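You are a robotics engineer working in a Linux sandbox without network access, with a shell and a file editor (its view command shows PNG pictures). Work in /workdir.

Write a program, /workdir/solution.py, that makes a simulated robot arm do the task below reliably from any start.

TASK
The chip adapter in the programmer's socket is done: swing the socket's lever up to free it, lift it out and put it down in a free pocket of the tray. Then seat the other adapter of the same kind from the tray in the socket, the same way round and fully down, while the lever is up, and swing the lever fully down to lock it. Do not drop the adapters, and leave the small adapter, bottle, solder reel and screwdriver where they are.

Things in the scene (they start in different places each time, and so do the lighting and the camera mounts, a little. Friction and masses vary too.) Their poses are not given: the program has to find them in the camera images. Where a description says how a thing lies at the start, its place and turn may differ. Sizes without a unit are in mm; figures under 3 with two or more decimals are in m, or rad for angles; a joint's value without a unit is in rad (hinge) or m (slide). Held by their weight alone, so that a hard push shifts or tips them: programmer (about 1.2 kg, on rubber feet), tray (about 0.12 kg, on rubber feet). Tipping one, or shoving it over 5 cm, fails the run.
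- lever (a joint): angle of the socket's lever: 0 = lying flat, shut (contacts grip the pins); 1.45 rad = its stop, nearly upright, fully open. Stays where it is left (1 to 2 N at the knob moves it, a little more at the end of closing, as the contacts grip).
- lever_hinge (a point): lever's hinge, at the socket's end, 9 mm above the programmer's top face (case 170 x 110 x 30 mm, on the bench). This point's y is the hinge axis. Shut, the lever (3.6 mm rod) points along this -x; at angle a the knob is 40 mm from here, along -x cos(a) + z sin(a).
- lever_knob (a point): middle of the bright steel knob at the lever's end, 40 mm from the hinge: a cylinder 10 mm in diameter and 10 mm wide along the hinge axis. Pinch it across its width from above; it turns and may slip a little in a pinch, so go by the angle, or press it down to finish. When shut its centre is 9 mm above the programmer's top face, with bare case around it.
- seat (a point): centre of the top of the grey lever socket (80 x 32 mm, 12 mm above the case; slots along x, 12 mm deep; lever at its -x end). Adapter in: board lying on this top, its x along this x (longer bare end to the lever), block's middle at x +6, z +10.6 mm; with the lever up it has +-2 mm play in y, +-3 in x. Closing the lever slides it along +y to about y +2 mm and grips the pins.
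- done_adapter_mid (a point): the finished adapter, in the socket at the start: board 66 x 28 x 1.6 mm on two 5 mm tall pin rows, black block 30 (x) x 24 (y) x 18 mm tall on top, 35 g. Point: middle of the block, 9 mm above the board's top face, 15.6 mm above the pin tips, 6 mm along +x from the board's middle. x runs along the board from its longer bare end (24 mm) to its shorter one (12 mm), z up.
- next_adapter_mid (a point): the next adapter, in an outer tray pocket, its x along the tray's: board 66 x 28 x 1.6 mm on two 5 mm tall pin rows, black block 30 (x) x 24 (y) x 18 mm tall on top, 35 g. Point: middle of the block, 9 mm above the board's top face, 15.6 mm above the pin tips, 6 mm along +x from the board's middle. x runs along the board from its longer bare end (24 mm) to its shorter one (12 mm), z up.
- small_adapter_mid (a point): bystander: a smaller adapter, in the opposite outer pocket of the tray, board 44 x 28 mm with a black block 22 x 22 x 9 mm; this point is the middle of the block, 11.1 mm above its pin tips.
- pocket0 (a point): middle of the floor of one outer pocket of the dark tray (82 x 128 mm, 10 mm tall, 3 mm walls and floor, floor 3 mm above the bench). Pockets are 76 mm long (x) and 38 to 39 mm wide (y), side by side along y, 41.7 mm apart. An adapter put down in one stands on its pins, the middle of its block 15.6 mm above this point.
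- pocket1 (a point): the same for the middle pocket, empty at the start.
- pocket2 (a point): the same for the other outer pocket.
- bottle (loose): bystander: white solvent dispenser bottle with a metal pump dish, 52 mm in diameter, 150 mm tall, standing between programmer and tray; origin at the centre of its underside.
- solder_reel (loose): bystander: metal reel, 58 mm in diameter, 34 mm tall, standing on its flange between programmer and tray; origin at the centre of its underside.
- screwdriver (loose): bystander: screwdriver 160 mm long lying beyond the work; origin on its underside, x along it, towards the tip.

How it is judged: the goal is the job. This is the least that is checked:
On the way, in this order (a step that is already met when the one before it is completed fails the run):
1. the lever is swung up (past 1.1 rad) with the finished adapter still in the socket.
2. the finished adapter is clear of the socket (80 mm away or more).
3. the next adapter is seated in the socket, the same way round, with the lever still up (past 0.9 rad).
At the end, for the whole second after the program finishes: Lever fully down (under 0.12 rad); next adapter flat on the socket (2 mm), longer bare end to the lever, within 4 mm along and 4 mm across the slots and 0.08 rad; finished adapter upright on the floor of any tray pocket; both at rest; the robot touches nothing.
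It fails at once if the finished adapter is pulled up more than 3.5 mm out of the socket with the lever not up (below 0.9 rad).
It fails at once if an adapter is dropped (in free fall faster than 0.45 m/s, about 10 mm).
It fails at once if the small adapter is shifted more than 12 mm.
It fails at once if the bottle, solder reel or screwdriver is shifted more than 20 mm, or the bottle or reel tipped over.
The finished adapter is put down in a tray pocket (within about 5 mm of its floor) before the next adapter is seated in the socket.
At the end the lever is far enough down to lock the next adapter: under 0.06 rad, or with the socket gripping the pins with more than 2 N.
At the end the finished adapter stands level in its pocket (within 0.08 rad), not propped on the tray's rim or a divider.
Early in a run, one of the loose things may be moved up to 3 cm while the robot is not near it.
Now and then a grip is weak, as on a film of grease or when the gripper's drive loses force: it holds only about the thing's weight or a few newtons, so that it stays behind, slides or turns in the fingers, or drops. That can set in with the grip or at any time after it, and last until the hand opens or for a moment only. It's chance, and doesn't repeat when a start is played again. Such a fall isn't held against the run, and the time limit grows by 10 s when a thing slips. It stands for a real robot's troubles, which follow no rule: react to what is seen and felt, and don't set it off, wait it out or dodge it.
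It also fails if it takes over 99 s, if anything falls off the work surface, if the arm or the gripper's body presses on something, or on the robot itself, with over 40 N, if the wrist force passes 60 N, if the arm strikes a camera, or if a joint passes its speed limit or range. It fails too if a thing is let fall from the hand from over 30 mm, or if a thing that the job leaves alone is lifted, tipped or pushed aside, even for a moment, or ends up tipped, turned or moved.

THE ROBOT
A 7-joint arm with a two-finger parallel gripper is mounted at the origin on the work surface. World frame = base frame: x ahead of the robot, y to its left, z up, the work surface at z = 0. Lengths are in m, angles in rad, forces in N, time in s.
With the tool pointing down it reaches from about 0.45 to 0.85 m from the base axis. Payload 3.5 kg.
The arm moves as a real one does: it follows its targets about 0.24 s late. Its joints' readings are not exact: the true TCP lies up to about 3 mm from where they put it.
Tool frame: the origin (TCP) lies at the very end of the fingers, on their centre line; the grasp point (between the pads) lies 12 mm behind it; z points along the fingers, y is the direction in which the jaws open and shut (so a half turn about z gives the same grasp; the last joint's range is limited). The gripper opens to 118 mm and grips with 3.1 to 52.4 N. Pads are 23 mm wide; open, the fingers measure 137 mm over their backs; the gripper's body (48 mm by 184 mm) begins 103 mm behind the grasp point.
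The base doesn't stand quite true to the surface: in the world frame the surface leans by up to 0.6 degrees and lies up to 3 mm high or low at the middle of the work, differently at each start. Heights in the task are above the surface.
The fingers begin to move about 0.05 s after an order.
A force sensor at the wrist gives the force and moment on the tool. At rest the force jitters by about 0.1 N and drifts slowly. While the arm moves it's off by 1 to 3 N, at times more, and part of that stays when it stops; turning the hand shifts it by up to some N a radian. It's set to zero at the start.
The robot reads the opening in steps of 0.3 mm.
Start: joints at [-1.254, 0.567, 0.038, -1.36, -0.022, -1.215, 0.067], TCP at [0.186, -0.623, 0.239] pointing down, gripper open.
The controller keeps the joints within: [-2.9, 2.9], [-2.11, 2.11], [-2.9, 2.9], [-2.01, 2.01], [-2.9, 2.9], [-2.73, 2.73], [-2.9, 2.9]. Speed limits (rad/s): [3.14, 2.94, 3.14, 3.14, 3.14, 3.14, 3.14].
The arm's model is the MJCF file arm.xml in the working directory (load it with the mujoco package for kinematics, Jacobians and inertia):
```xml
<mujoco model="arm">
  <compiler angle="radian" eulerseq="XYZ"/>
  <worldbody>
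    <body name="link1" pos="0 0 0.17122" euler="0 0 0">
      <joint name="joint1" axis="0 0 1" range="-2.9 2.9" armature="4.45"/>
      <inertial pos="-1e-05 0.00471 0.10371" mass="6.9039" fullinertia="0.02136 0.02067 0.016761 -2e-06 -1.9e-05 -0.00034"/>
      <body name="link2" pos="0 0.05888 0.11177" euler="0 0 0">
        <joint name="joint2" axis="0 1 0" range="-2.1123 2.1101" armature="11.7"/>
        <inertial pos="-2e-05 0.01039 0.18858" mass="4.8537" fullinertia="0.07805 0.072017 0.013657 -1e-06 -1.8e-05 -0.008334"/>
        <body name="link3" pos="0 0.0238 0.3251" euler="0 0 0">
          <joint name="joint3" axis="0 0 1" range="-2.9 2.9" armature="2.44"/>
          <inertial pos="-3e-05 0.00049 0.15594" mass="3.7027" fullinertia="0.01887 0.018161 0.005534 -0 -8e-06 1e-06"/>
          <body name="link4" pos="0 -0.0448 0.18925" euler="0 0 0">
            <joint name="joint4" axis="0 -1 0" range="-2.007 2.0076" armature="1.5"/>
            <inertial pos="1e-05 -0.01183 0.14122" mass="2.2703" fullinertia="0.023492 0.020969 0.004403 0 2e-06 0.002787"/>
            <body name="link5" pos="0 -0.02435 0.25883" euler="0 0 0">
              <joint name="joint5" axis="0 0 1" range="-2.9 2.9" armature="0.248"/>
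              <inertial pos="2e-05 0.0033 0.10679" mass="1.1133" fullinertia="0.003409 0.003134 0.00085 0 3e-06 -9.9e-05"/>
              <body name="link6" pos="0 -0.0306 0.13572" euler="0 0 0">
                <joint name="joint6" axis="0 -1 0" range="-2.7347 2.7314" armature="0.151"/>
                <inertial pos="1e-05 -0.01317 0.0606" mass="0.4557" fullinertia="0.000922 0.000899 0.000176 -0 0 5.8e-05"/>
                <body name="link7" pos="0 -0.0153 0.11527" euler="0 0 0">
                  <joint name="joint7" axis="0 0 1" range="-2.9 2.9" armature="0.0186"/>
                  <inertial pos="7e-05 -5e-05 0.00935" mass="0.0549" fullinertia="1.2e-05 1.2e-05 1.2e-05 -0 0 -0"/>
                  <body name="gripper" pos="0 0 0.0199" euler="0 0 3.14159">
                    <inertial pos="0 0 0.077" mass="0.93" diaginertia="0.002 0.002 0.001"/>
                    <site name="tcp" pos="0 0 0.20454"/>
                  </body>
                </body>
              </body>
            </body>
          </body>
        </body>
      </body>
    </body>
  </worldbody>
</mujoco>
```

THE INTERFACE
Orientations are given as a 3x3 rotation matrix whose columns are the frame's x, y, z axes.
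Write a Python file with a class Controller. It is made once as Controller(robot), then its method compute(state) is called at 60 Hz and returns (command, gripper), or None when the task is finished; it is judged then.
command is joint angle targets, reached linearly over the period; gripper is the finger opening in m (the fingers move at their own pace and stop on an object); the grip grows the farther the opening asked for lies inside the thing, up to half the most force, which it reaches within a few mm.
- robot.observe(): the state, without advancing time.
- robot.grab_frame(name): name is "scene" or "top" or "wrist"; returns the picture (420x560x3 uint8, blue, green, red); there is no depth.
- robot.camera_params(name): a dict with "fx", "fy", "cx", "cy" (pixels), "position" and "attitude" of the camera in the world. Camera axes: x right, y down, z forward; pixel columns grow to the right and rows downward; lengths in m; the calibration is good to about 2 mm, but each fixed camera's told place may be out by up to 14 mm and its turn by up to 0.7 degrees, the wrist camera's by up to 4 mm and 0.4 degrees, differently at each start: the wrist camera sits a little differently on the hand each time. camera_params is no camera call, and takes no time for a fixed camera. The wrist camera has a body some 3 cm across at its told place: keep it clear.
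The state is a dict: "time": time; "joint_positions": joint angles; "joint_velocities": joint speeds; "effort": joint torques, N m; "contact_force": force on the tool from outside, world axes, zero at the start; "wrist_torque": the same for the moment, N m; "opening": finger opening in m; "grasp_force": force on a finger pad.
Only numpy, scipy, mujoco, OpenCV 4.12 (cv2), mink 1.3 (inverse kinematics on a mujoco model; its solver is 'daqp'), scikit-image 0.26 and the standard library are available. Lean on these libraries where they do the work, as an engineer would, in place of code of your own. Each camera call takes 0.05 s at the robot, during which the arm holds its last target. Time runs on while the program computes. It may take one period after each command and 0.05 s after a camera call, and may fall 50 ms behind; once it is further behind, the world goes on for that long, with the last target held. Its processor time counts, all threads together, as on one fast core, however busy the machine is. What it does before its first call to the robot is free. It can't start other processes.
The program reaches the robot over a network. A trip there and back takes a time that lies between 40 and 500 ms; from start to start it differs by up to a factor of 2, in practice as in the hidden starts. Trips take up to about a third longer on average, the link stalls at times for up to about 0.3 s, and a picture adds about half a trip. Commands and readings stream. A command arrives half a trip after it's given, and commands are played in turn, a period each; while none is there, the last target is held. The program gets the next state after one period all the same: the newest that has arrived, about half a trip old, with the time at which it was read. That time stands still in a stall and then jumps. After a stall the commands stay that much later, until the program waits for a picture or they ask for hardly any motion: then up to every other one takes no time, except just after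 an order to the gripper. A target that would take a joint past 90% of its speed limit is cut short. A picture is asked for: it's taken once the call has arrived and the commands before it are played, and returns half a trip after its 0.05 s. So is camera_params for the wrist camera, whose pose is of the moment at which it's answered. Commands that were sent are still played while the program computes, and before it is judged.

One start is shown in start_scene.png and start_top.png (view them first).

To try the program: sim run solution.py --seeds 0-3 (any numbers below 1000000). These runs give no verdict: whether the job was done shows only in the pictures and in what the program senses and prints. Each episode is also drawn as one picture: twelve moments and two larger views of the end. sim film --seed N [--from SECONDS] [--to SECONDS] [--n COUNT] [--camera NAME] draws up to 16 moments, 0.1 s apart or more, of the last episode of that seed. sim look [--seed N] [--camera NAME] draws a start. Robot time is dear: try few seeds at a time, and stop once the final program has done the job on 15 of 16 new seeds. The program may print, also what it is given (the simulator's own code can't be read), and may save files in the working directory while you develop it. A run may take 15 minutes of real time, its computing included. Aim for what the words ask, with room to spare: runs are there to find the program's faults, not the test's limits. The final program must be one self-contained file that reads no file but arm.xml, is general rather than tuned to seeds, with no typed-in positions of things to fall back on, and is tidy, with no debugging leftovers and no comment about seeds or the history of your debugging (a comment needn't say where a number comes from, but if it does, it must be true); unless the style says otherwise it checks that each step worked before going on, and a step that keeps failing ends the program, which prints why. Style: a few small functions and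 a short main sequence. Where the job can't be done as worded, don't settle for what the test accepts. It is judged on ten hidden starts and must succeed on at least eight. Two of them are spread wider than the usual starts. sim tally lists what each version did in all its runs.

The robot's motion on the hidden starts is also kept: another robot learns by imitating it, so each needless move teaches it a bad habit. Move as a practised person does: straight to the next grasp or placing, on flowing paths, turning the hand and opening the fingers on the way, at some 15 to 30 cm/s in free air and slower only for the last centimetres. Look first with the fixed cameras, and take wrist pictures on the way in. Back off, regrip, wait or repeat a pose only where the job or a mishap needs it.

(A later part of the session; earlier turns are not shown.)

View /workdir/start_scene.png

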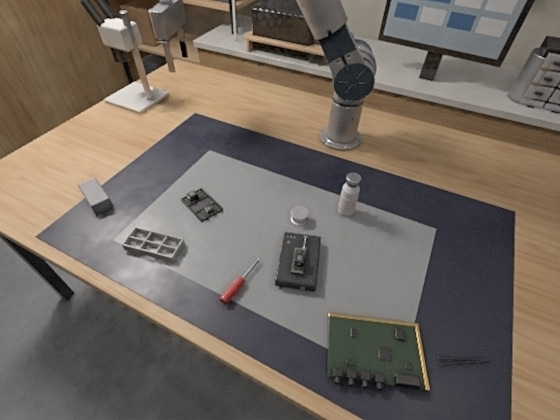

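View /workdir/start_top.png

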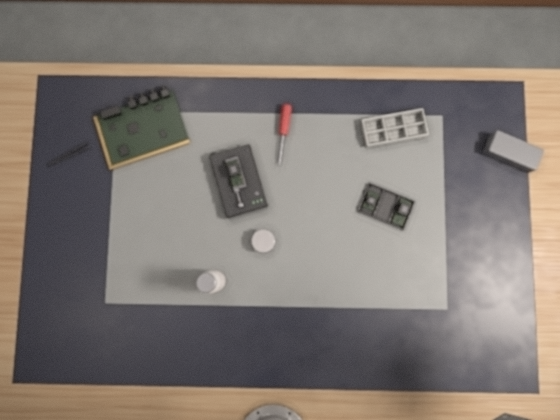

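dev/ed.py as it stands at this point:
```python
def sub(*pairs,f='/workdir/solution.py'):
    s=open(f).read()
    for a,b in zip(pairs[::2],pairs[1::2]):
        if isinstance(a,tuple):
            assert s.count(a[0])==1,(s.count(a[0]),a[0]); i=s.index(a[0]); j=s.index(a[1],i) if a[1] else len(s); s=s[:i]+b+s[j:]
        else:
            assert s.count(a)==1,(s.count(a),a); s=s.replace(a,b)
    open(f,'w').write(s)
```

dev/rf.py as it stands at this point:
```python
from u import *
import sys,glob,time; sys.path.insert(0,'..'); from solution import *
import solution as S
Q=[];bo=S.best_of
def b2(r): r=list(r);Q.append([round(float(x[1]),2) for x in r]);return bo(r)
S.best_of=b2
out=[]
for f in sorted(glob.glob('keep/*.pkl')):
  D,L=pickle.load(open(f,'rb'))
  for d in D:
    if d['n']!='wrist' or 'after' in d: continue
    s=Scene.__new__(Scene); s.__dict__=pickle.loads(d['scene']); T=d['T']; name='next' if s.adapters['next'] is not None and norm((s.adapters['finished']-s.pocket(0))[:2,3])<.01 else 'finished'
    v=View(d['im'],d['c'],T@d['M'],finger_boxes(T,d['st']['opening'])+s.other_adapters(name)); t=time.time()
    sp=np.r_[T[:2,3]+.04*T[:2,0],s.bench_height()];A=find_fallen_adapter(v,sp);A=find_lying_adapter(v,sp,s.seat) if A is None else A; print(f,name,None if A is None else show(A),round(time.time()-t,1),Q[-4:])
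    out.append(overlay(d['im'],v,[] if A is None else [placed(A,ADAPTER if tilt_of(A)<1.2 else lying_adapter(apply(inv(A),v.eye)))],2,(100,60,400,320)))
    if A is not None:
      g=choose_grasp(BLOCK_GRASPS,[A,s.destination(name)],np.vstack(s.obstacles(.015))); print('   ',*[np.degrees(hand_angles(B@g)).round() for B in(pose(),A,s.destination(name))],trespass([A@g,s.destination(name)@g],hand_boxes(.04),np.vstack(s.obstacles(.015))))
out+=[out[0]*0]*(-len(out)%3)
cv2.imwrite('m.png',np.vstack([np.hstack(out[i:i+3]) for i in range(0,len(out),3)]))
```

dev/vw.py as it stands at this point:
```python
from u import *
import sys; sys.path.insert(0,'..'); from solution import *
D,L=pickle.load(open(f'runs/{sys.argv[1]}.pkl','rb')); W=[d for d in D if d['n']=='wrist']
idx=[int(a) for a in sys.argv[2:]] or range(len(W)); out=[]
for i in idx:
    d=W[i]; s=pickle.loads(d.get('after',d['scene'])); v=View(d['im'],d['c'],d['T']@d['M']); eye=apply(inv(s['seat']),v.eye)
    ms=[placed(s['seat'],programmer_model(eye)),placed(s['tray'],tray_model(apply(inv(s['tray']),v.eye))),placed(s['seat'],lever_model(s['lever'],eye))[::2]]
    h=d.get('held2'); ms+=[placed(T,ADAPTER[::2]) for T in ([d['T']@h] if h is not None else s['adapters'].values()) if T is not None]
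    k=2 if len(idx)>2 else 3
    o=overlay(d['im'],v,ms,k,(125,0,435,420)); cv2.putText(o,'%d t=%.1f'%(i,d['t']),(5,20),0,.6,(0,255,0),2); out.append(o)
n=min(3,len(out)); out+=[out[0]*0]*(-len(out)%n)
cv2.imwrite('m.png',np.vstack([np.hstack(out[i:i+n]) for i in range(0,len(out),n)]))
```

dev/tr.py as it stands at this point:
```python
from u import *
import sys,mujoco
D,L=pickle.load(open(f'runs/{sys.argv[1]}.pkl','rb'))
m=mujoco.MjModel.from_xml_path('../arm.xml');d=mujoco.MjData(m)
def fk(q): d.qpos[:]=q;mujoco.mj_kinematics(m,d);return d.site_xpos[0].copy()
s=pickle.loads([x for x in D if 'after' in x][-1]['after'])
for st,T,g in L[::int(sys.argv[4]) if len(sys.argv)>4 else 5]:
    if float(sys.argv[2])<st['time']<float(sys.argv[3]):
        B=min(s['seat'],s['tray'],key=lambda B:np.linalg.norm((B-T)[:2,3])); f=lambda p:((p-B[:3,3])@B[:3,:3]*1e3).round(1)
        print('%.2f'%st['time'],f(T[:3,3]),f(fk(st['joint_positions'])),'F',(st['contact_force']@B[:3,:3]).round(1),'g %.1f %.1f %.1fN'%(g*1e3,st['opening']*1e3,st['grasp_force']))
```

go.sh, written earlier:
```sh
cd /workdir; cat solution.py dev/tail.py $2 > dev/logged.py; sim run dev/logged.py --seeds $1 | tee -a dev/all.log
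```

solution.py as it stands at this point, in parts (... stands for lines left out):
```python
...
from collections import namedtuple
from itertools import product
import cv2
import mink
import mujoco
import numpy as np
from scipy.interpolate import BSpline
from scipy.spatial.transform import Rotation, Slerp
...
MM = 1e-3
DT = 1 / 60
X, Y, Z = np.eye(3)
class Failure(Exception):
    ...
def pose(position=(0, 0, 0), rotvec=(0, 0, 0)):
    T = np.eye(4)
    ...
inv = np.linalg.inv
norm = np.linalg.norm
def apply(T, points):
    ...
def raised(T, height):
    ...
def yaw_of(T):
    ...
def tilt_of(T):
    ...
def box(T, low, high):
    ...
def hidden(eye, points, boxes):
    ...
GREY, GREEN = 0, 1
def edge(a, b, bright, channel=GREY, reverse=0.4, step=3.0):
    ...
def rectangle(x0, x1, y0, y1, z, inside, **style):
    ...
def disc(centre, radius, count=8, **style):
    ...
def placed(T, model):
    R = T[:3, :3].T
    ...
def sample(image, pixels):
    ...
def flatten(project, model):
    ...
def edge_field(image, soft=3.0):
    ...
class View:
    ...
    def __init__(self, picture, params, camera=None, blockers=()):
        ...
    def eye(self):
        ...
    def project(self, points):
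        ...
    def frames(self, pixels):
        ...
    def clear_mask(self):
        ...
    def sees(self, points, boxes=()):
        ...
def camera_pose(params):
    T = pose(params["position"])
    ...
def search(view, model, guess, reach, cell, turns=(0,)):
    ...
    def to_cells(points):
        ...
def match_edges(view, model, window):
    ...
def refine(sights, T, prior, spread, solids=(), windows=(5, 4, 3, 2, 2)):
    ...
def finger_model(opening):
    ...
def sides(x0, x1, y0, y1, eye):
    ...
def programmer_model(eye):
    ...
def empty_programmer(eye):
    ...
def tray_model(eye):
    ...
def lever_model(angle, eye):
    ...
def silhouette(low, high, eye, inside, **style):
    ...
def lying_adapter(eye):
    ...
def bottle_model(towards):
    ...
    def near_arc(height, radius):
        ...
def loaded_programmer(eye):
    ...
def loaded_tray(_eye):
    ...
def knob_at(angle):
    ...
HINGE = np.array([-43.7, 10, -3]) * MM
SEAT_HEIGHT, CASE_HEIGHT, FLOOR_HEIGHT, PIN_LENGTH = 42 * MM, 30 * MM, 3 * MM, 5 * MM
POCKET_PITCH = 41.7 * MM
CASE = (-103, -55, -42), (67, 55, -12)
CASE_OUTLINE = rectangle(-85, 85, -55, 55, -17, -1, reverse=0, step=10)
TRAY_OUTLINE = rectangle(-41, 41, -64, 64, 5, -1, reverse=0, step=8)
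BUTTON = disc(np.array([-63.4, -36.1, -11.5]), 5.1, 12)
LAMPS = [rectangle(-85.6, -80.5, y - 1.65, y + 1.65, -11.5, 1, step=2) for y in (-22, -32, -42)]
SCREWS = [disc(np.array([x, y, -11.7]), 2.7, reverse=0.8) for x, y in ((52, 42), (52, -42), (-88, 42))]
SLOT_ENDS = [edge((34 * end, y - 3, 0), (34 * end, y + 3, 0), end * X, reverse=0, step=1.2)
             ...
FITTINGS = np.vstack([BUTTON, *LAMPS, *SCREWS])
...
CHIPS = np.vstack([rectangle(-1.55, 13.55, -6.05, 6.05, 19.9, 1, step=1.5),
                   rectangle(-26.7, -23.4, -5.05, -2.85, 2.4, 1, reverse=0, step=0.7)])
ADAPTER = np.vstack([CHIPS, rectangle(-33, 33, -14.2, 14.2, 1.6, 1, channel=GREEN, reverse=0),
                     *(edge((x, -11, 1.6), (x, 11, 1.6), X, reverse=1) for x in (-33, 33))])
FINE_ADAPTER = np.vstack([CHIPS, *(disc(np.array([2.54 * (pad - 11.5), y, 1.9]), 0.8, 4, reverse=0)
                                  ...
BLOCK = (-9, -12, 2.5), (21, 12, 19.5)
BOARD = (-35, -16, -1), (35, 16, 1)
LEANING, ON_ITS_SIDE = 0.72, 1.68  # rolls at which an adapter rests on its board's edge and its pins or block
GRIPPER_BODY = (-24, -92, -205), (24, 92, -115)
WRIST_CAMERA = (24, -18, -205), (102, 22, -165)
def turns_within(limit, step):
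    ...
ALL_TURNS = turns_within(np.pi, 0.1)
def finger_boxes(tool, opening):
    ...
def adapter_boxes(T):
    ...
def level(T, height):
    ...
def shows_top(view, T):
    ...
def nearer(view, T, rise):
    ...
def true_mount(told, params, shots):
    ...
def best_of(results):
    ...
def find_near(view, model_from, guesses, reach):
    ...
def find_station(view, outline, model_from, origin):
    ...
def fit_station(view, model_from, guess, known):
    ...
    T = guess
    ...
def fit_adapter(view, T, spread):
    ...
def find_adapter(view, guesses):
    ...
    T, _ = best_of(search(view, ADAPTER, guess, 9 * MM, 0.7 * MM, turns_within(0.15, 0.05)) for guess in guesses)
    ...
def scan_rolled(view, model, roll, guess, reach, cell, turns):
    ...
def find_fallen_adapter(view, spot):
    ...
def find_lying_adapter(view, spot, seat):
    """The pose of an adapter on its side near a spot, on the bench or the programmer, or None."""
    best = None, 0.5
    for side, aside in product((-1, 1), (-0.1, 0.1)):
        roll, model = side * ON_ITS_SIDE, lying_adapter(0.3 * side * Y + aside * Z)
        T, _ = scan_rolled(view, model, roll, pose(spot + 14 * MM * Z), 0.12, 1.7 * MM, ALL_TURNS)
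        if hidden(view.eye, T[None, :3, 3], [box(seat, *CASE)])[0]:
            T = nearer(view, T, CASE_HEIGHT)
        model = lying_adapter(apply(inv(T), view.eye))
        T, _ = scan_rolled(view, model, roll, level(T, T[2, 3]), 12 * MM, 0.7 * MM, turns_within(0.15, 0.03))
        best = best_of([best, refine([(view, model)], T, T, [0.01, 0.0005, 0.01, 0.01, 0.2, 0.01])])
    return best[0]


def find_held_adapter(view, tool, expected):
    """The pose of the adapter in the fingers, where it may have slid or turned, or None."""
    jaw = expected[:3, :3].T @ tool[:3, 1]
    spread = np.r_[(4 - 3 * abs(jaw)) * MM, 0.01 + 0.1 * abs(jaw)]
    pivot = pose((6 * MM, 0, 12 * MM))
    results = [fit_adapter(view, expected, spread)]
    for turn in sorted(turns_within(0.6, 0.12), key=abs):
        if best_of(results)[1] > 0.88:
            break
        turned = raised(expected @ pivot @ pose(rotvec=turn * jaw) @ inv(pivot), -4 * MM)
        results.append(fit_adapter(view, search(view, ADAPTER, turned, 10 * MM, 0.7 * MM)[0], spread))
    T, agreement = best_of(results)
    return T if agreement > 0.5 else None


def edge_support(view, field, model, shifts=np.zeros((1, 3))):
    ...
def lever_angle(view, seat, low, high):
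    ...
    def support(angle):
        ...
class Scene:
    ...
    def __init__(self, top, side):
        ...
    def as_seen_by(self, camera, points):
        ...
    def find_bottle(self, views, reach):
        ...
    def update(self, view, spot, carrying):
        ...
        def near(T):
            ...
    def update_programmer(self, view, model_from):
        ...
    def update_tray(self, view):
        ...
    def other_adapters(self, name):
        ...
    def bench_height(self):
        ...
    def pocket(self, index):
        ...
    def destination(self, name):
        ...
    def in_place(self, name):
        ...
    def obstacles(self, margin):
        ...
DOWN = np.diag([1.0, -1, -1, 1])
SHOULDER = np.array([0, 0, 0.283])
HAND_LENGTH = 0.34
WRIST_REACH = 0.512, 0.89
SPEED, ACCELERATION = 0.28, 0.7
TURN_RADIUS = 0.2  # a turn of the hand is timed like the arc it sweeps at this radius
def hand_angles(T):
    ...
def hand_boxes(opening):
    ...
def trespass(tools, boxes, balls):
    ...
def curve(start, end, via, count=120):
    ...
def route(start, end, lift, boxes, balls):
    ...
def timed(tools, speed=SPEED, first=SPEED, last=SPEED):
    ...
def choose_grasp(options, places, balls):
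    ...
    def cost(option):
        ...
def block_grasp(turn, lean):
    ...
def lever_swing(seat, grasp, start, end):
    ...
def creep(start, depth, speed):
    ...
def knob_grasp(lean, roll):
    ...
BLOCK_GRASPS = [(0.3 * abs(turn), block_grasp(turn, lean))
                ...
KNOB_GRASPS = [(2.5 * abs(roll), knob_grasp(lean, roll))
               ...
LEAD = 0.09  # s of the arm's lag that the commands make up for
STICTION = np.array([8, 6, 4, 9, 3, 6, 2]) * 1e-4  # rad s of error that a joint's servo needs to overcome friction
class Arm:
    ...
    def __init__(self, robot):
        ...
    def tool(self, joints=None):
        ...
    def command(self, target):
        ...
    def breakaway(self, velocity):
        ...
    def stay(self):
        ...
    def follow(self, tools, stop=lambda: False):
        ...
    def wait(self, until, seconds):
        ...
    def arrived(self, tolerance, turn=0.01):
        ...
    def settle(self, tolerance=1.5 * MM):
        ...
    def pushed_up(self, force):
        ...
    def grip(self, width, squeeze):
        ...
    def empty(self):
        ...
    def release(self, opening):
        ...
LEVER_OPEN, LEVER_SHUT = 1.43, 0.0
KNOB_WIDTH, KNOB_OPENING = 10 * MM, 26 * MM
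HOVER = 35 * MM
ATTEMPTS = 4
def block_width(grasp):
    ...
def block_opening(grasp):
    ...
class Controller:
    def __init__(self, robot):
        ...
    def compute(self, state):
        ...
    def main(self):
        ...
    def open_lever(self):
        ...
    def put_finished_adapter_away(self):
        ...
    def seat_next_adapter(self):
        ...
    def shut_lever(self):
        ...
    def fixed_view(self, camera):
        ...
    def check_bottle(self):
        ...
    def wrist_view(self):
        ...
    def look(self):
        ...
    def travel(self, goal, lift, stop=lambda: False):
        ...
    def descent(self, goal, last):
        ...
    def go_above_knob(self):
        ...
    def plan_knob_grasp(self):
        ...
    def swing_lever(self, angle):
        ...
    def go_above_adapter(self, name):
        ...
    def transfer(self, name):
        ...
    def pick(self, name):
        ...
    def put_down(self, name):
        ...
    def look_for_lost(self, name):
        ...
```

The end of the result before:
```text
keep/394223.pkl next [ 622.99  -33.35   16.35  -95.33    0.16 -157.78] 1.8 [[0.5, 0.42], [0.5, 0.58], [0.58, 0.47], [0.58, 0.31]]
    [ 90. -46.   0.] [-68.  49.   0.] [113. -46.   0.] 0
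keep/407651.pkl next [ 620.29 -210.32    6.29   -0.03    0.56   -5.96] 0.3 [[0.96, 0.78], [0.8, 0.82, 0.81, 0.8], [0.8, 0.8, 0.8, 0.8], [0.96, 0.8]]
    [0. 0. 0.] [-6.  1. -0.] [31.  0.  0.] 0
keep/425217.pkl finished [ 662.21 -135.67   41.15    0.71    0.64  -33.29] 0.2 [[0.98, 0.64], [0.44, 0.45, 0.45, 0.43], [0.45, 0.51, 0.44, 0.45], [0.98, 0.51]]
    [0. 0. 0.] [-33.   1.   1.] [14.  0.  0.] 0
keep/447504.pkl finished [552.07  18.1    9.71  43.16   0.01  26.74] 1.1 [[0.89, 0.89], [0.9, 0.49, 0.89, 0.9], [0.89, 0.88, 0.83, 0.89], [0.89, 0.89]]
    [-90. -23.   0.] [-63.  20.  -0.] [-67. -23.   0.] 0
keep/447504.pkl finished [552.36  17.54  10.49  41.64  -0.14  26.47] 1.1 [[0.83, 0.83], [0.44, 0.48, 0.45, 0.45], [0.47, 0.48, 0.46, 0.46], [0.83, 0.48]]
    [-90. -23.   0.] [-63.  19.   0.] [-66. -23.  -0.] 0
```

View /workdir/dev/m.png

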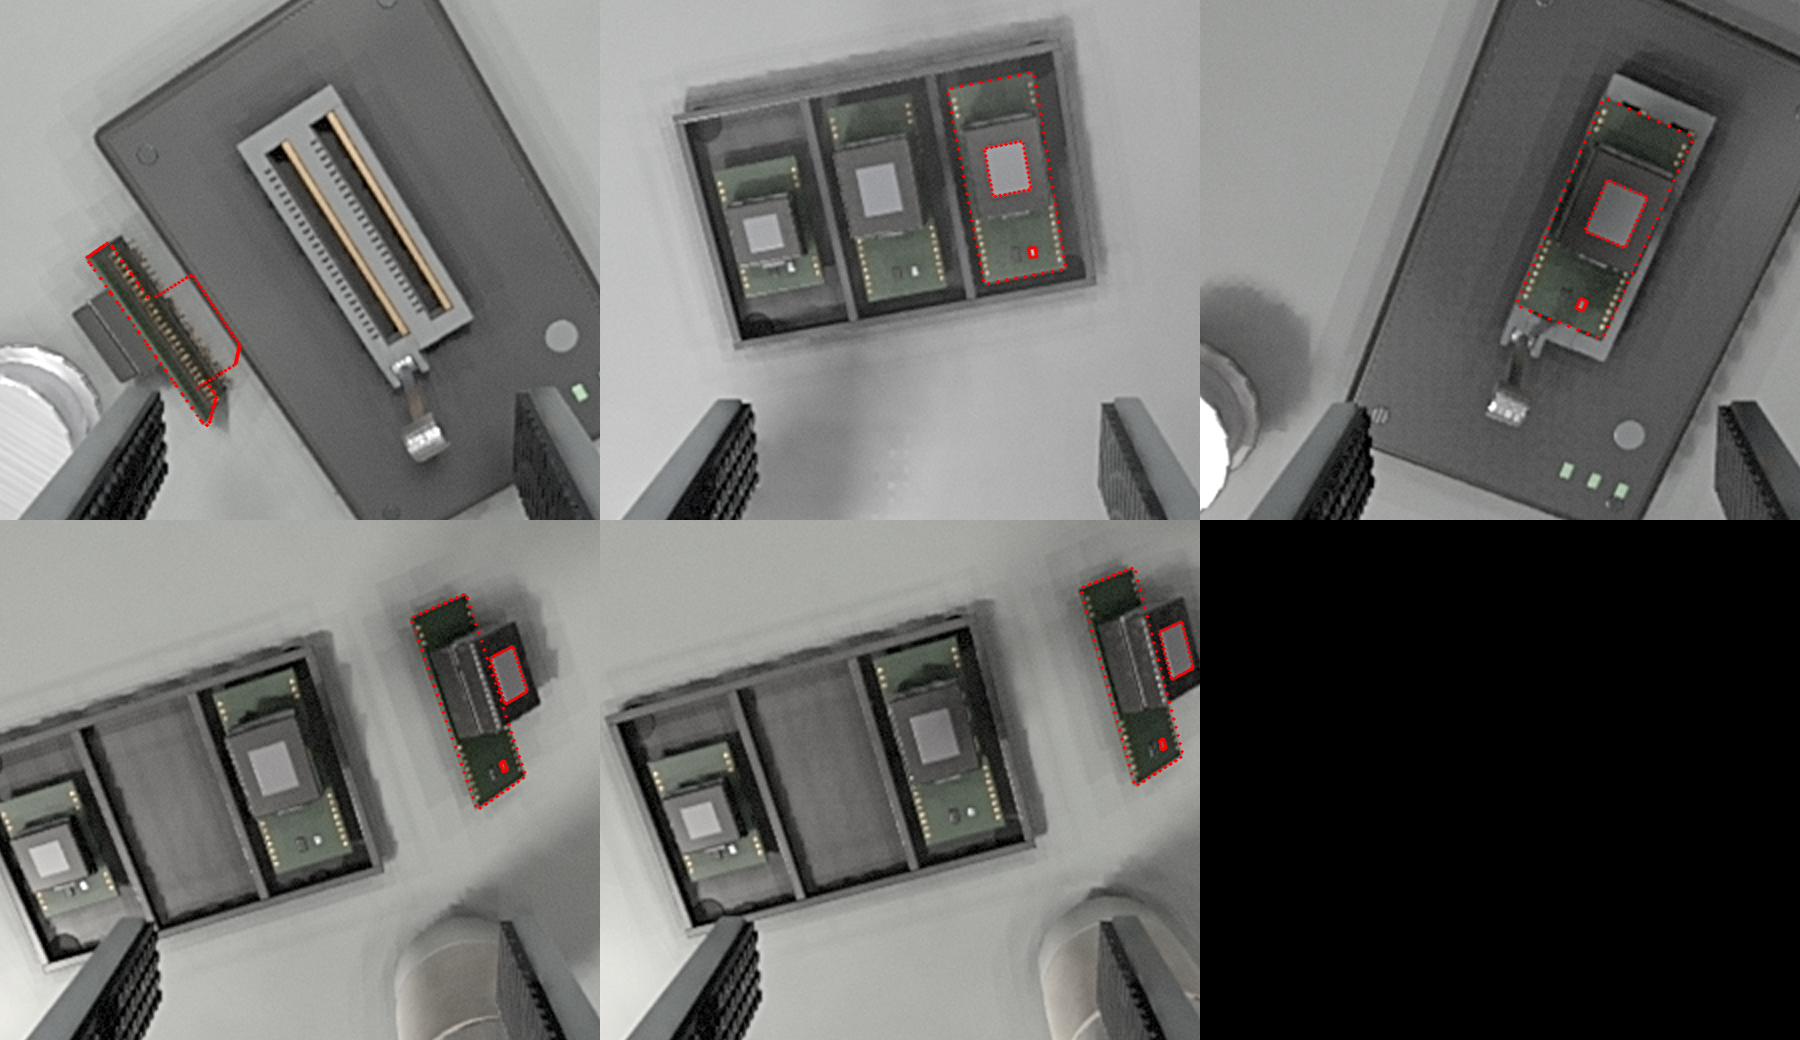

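```bash
cd /workdir/dev; python - <<'E'
from ed import sub
sub(('    best = None, 0.5\n','def find_held_adapter'),'''    rough, _ = best_of(scan_rolled(view, lying_adapter(0.3 * side * Y + aside * Z), side * ON_ITS_SIDE,
                                   pose(spot + 14 * MM * Z), 0.12, 1.7 * MM, ALL_TURNS)
                       for side, aside in product((-1, 1), (-0.1, 0.1)))
    if hidden(view.eye, rough[None, :3, 3], [box(seat, *CASE)])[0]:
        rough = nearer(view, rough, CASE_HEIGHT)
    results = []
    for turn, roll in product((0, np.pi), (-ON_ITS_SIDE, ON_ITS_SIDE)):
        guess = level(rough, rough[2, 3]) @ pose(rotvec=turn * Z)
        model = lying_adapter(apply(inv(guess @ pose(rotvec=roll * X)), view.eye))
        results.append(scan_rolled(view, model, roll, guess, 15 * MM, 0.7 * MM, turns_within(0.15, 0.02)))
    T, score = best_of(results)
    return T if score > 0.4 else None


''')
E
OMP_NUM_THREADS=1 python rf.py | cut -c1-260 | head -2; OMP_NUM_THREADS=1 python rf.py >/dev/null
```

View /workdir/dev/m.png

```text
keep/394223.pkl next [624.72 -38.1   16.11 -96.26   0.    22.92] 1.9 [[0.39, 0.56, 0.36, 0.39], [0.75, 0.56], [0.42, 0.38, 0.35, 0.37], [0.44, 0.37, 0.38, 0.34]]
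    [ 90. -50.   0.] [113.  46.  -0.] [113. -50.   0.] 0
```

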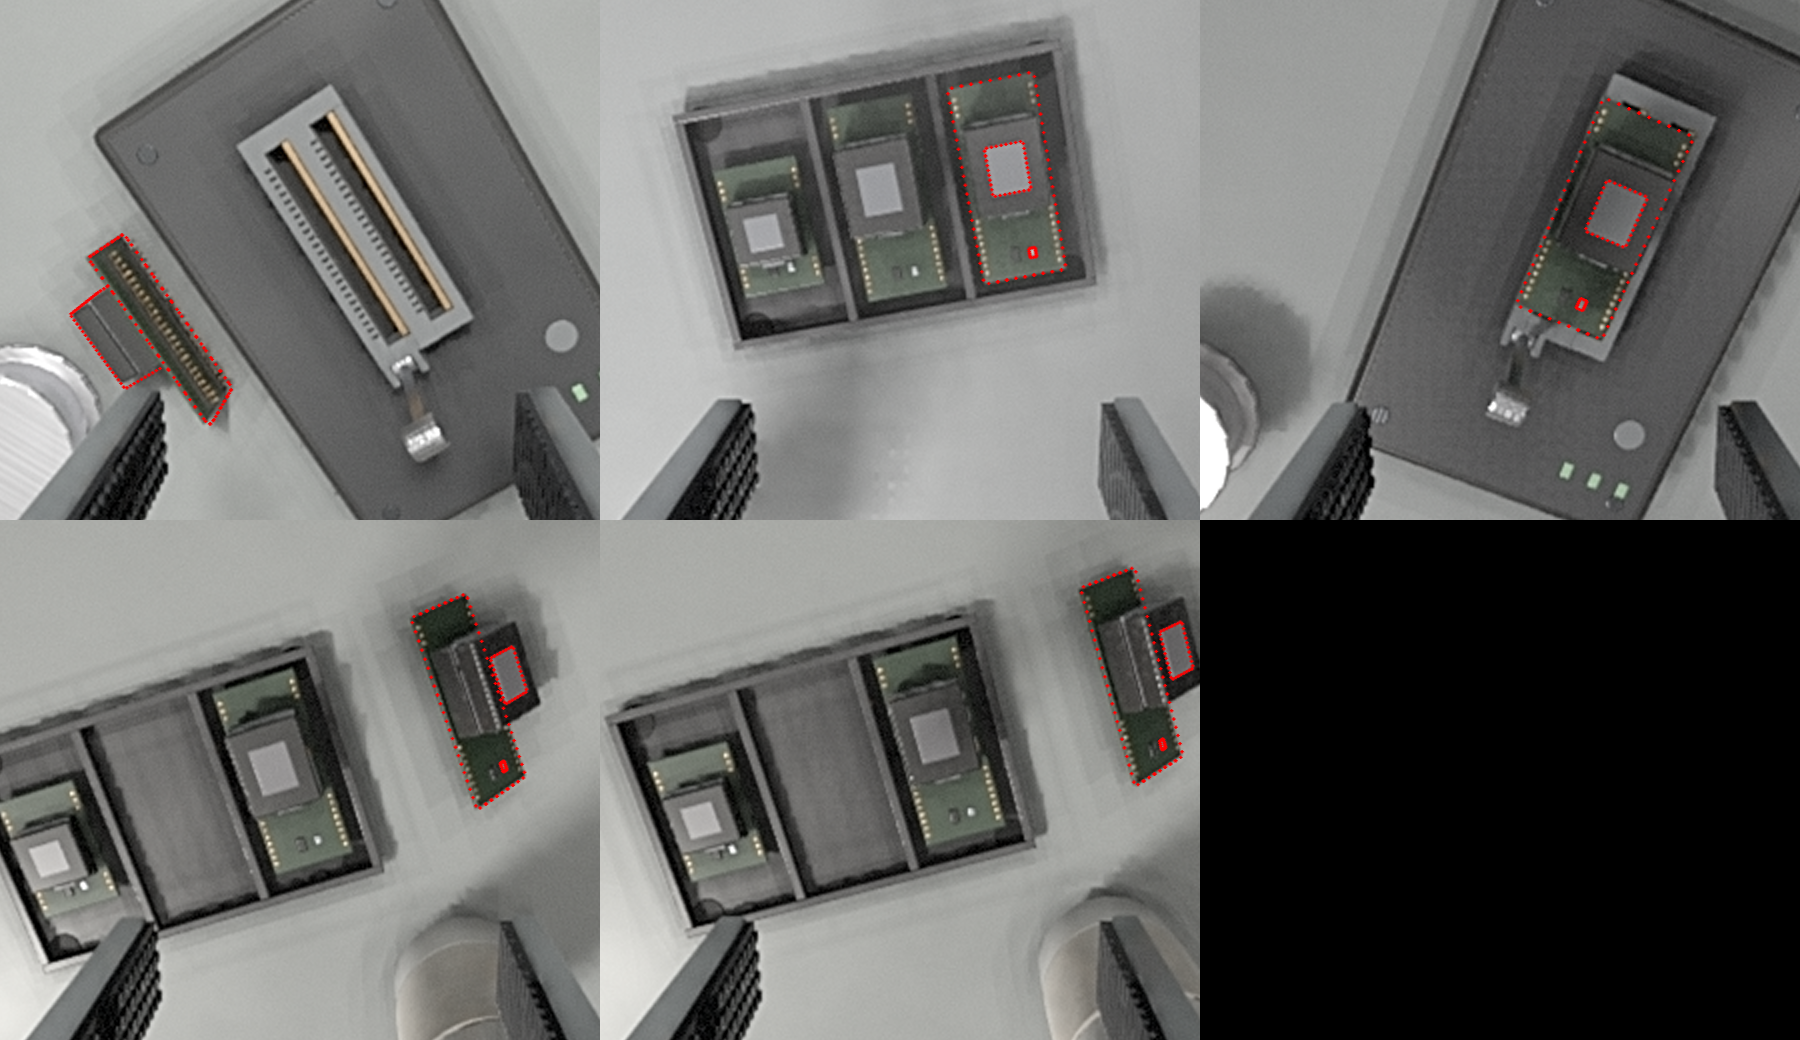

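```bash
cd /workdir/dev; sed -i 's/return T if score > 0.4 else None/return T if score > 0.36 else None/' ../solution.py; bash go.sh 10,41 dev/inj.py | cut -c1-200
```

```text
seed 10: ran (36.91 s, 1.38 s of it while the program computed)
  peaks (forces smoothed over 0.04 s; joint_speed as a share of its limit): {'wrist_N': 13.77, 'joint_speed': 0.28}
  printed:
    tag 447504
    rough [636.6, -162.0, 42.0, 0.0, 0.0, -24.6] [502.4, 116.1, 3.0, 0.0, 0.0, 22.9] [450.   9.   0.]
    4.3 seat [636.9, -164.2, 41.4, 0.2, 0.2, -24.1] lev 0.00 ('f', [-0.0, 2.0, -0.0, -0.0, 0.0, 0.0]) cpu 0.26 [451.   6.]
    9.4 seat [637.2, -163.4, 41.1, 0.1, 0.2, -24.4] lev 1.41 ('f', [-0.0, 2.0, 0.3, 0.0, 0.0, -0.0]) cpu 0.12 [451.   6.]
    Looking for the finished adapter.
    The step 'put finished adapter away' did not work.
    17.1 tray [502.7, 113.9, 7.4, 0.0, 0.0, 22.9] lev 1.41 ('f', [37.3, -101.8, -3.6, 0.6, 0.4, 2.8]) cpu 0.05 [447.   6.]
    19.6 tray [502.0, 113.0, 9.1, 0.1, 0.0, 23.5] lev 1.41 ('held', [0.3, 0.2, 0.6, 0.2, -0.2, 0.1]) cpu 0.21 [447.   6.]
    23.4 tray [500.8, 116.5, 9.2, 0.3, 0.1, 23.7] lev 1.41 ('f', [0.4, 0.9, -0.0, -0.2, -0.1, -0.1]) ('n', [2.8, -41.8, 0.1, -0.2, -0.0, -0.1]) cpu 0.13 [444.   3.]
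    27.2 seat [637.3, -162.5, 41.1, 0.0, 0.0, -24.2] lev 1.41 ('held', [-0.9, 0.1, -1.2, 0.0, 0.1, 0.2]) cpu 0.08 [444.   3.]
    30.4 seat [637.3, -162.5, 41.1, 0.1, 0.2, -24.3] lev 1.41 ('n', [0.7, 0.9, -0.0, -0.1, -0.2, 0.0]) cpu 0.09 [444.   3.]
    35.4 seat [637.2, -162.5, 41.0, 0.1, 0.2, -24.3] lev 0.00 ('n', [0.7, 2.0, 0.1, -0.1, -0.1, -0.0]) cpu 0.13 [444.   3.]
    The adapters are swapped and the lever is locked.
    weak [11.8917] [21.725] peak 21.9417 [ 2. -7. 12.]
seed 41: ran (39.1 s, 2.79 s of it while the program computed)
  peaks (forces smoothed over 0.04 s; joint_speed as a share of its limit): {'wrist_N': 36.29, 'joint_speed': 0.7}
  printed:
    tag 394223
    rough [643.1, -97.6, 42.0, 0.0, 0.0, 22.9] [522.0, 160.2, 3.0, 0.0, 0.0, 6.3] [478. -35.   0.]
    4.2 seat [651.2, -106.5, 44.2, -0.2, 0.0, 22.4] lev 0.00 ('f', [0.1, 2.1, -0.0, -0.0, -0.0, -0.0]) cpu 0.25 [486. -44.]
    8.6 seat [651.3, -107.3, 44.1, -0.1, 0.0, 22.9] lev 1.39 ('f', [0.1, 2.2, 0.1, -0.1, -0.0, 0.0]) cpu 0.12 [479. -48.]
    12.0 tray [532.4, 150.2, 7.1, -0.1, 0.1, 6.9] lev 1.39 ('held', [-0.8, -0.2, -1.2, -0.2, 0.2, 0.0]) cpu 0.21 [479. -48.]
    14.9 tray [532.2, 150.6, 6.7, -0.1, 0.1, 6.9] lev 1.39 ('f', [0.3, 1.0, 0.4, -0.1, -0.0, 0.1]) ('n', [3.1, -41.6, 0.4, -0.1, -0.0, 0.2]) cpu 0.12 [486. -44.]
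    Looking for the next adapter.
    The step 'seat next adapter' did not work.
    24.6 seat [648.3, -108.4, 43.2, -0.4, 0.2, 23.2] lev 1.39 ('n', [4.9, 75.9, -26.6, -95.9, -0.2, -3.7]) cpu 0.14 [479. -48.]
    28.4 seat [652.4, -106.8, 42.8, 0.1, -0.1, 22.9] lev 1.39 ('held', [0.4, 8.8, 5.3, -0.2, -0.4, -0.3]) cpu 0.08 [479. -48.]
    32.5 seat [650.9, -107.2, 43.5, -0.2, 0.1, 22.9] lev 1.39 ('n', [3.1, 1.3, -0.7, 0.3, -0.2, 0.8]) cpu 0.12 [479. -48.]
    37.6 seat [650.8, -106.8, 43.9, -0.1, 0.1, 22.6] lev 0.02 ('n', [3.0, 2.2, -1.1, 0.2, -0.2, 0.1]) cpu 0.15 [479. -48.]
    The adapters are swapped and the lever is locked.
    weak [17.2333] [17.425] peak 25.3417 [-6. -2. 38.]
seed 10 drawn, picture: /workdir/pics/film_29_10.png
seed 41 drawn, picture: /workdir/pics/film_29_41.png
2 run
```

```bash
cd /workdir; sim film --seed 41 --from 23 --to 32 --n 12 --camera scene | tee /tmp/o; cp $(grep -o '/workdir/pics/.*png' /tmp/o) dev/m2.png; cd dev; python vw.py 394223 5 6; python tr.py 394223 24.8 26.6 9
```

View /workdir/dev/m.png

View /workdir/dev/m2.png

```text
picture: /workdir/pics/part_0_41.png
24.91 [  7.9  88.3 -15.6] [ 7.7 87.8  0.7] F [ 0.1 -0.3  0.7] g 42.0 41.9 0.0N
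25.07 [  8.   88.4 -28.9] [ 8.3 87.6 -7.3] F [ 1.1 -1.2  1. ] g 42.0 41.9 0.0N
25.21 [  7.4  88.  -23.1] [  7.4  88.  -23.1] F [-2.4 -0.7 18.1] g 26.0 41.9 7.0N
25.36 [  7.4  88.  -23.1] [  6.3  83.3 -26.5] F [-6.8 -0.7 37.8] g 26.0 40.5 14.6N
25.51 [  7.4  88.  -20.7] [  6.3  83.2 -26.2] F [-3.4  0.4 18.8] g 26.0 29.6 31.6N
25.66 [  7.4  88.  -10.2] [  6.5  84.6 -25.4] F [-0.1 -0.4 -0.8] g 26.0 29.6 26.2N
25.81 [ 7.4 87.9  8.7] [  8.1  86.6 -16.8] F [ 0.5 -0.  -0.3] g 26.0 29.6 26.2N
25.96 [ 7.4 87.9 18.9] [ 8.2 88.3 -2.4] F [-0.   0.4 -0.3] g 26.0 29.6 26.2N
26.11 [ 7.3 87.3 27.7] [ 5.7 88.2 11.4] F [ 0.2  0.2 -0.1] g 26.0 29.6 26.2N
26.26 [ 7.2 84.9 33.9] [ 2.9 90.  20.3] F [-0.7  0.   0.8] g 26.0 29.6 26.2N
26.41 [ 6.9 81.2 38. ] [ 0.7 89.  28.8] F [-0.6  0.  -0.6] g 26.0 29.6 26.2N
26.56 [ 6.6 76.1 40.7] [ 3.1 87.2 34.1] F [ 0.1 -0.2 -0.3] g 26.0 29.6 26.2N
```

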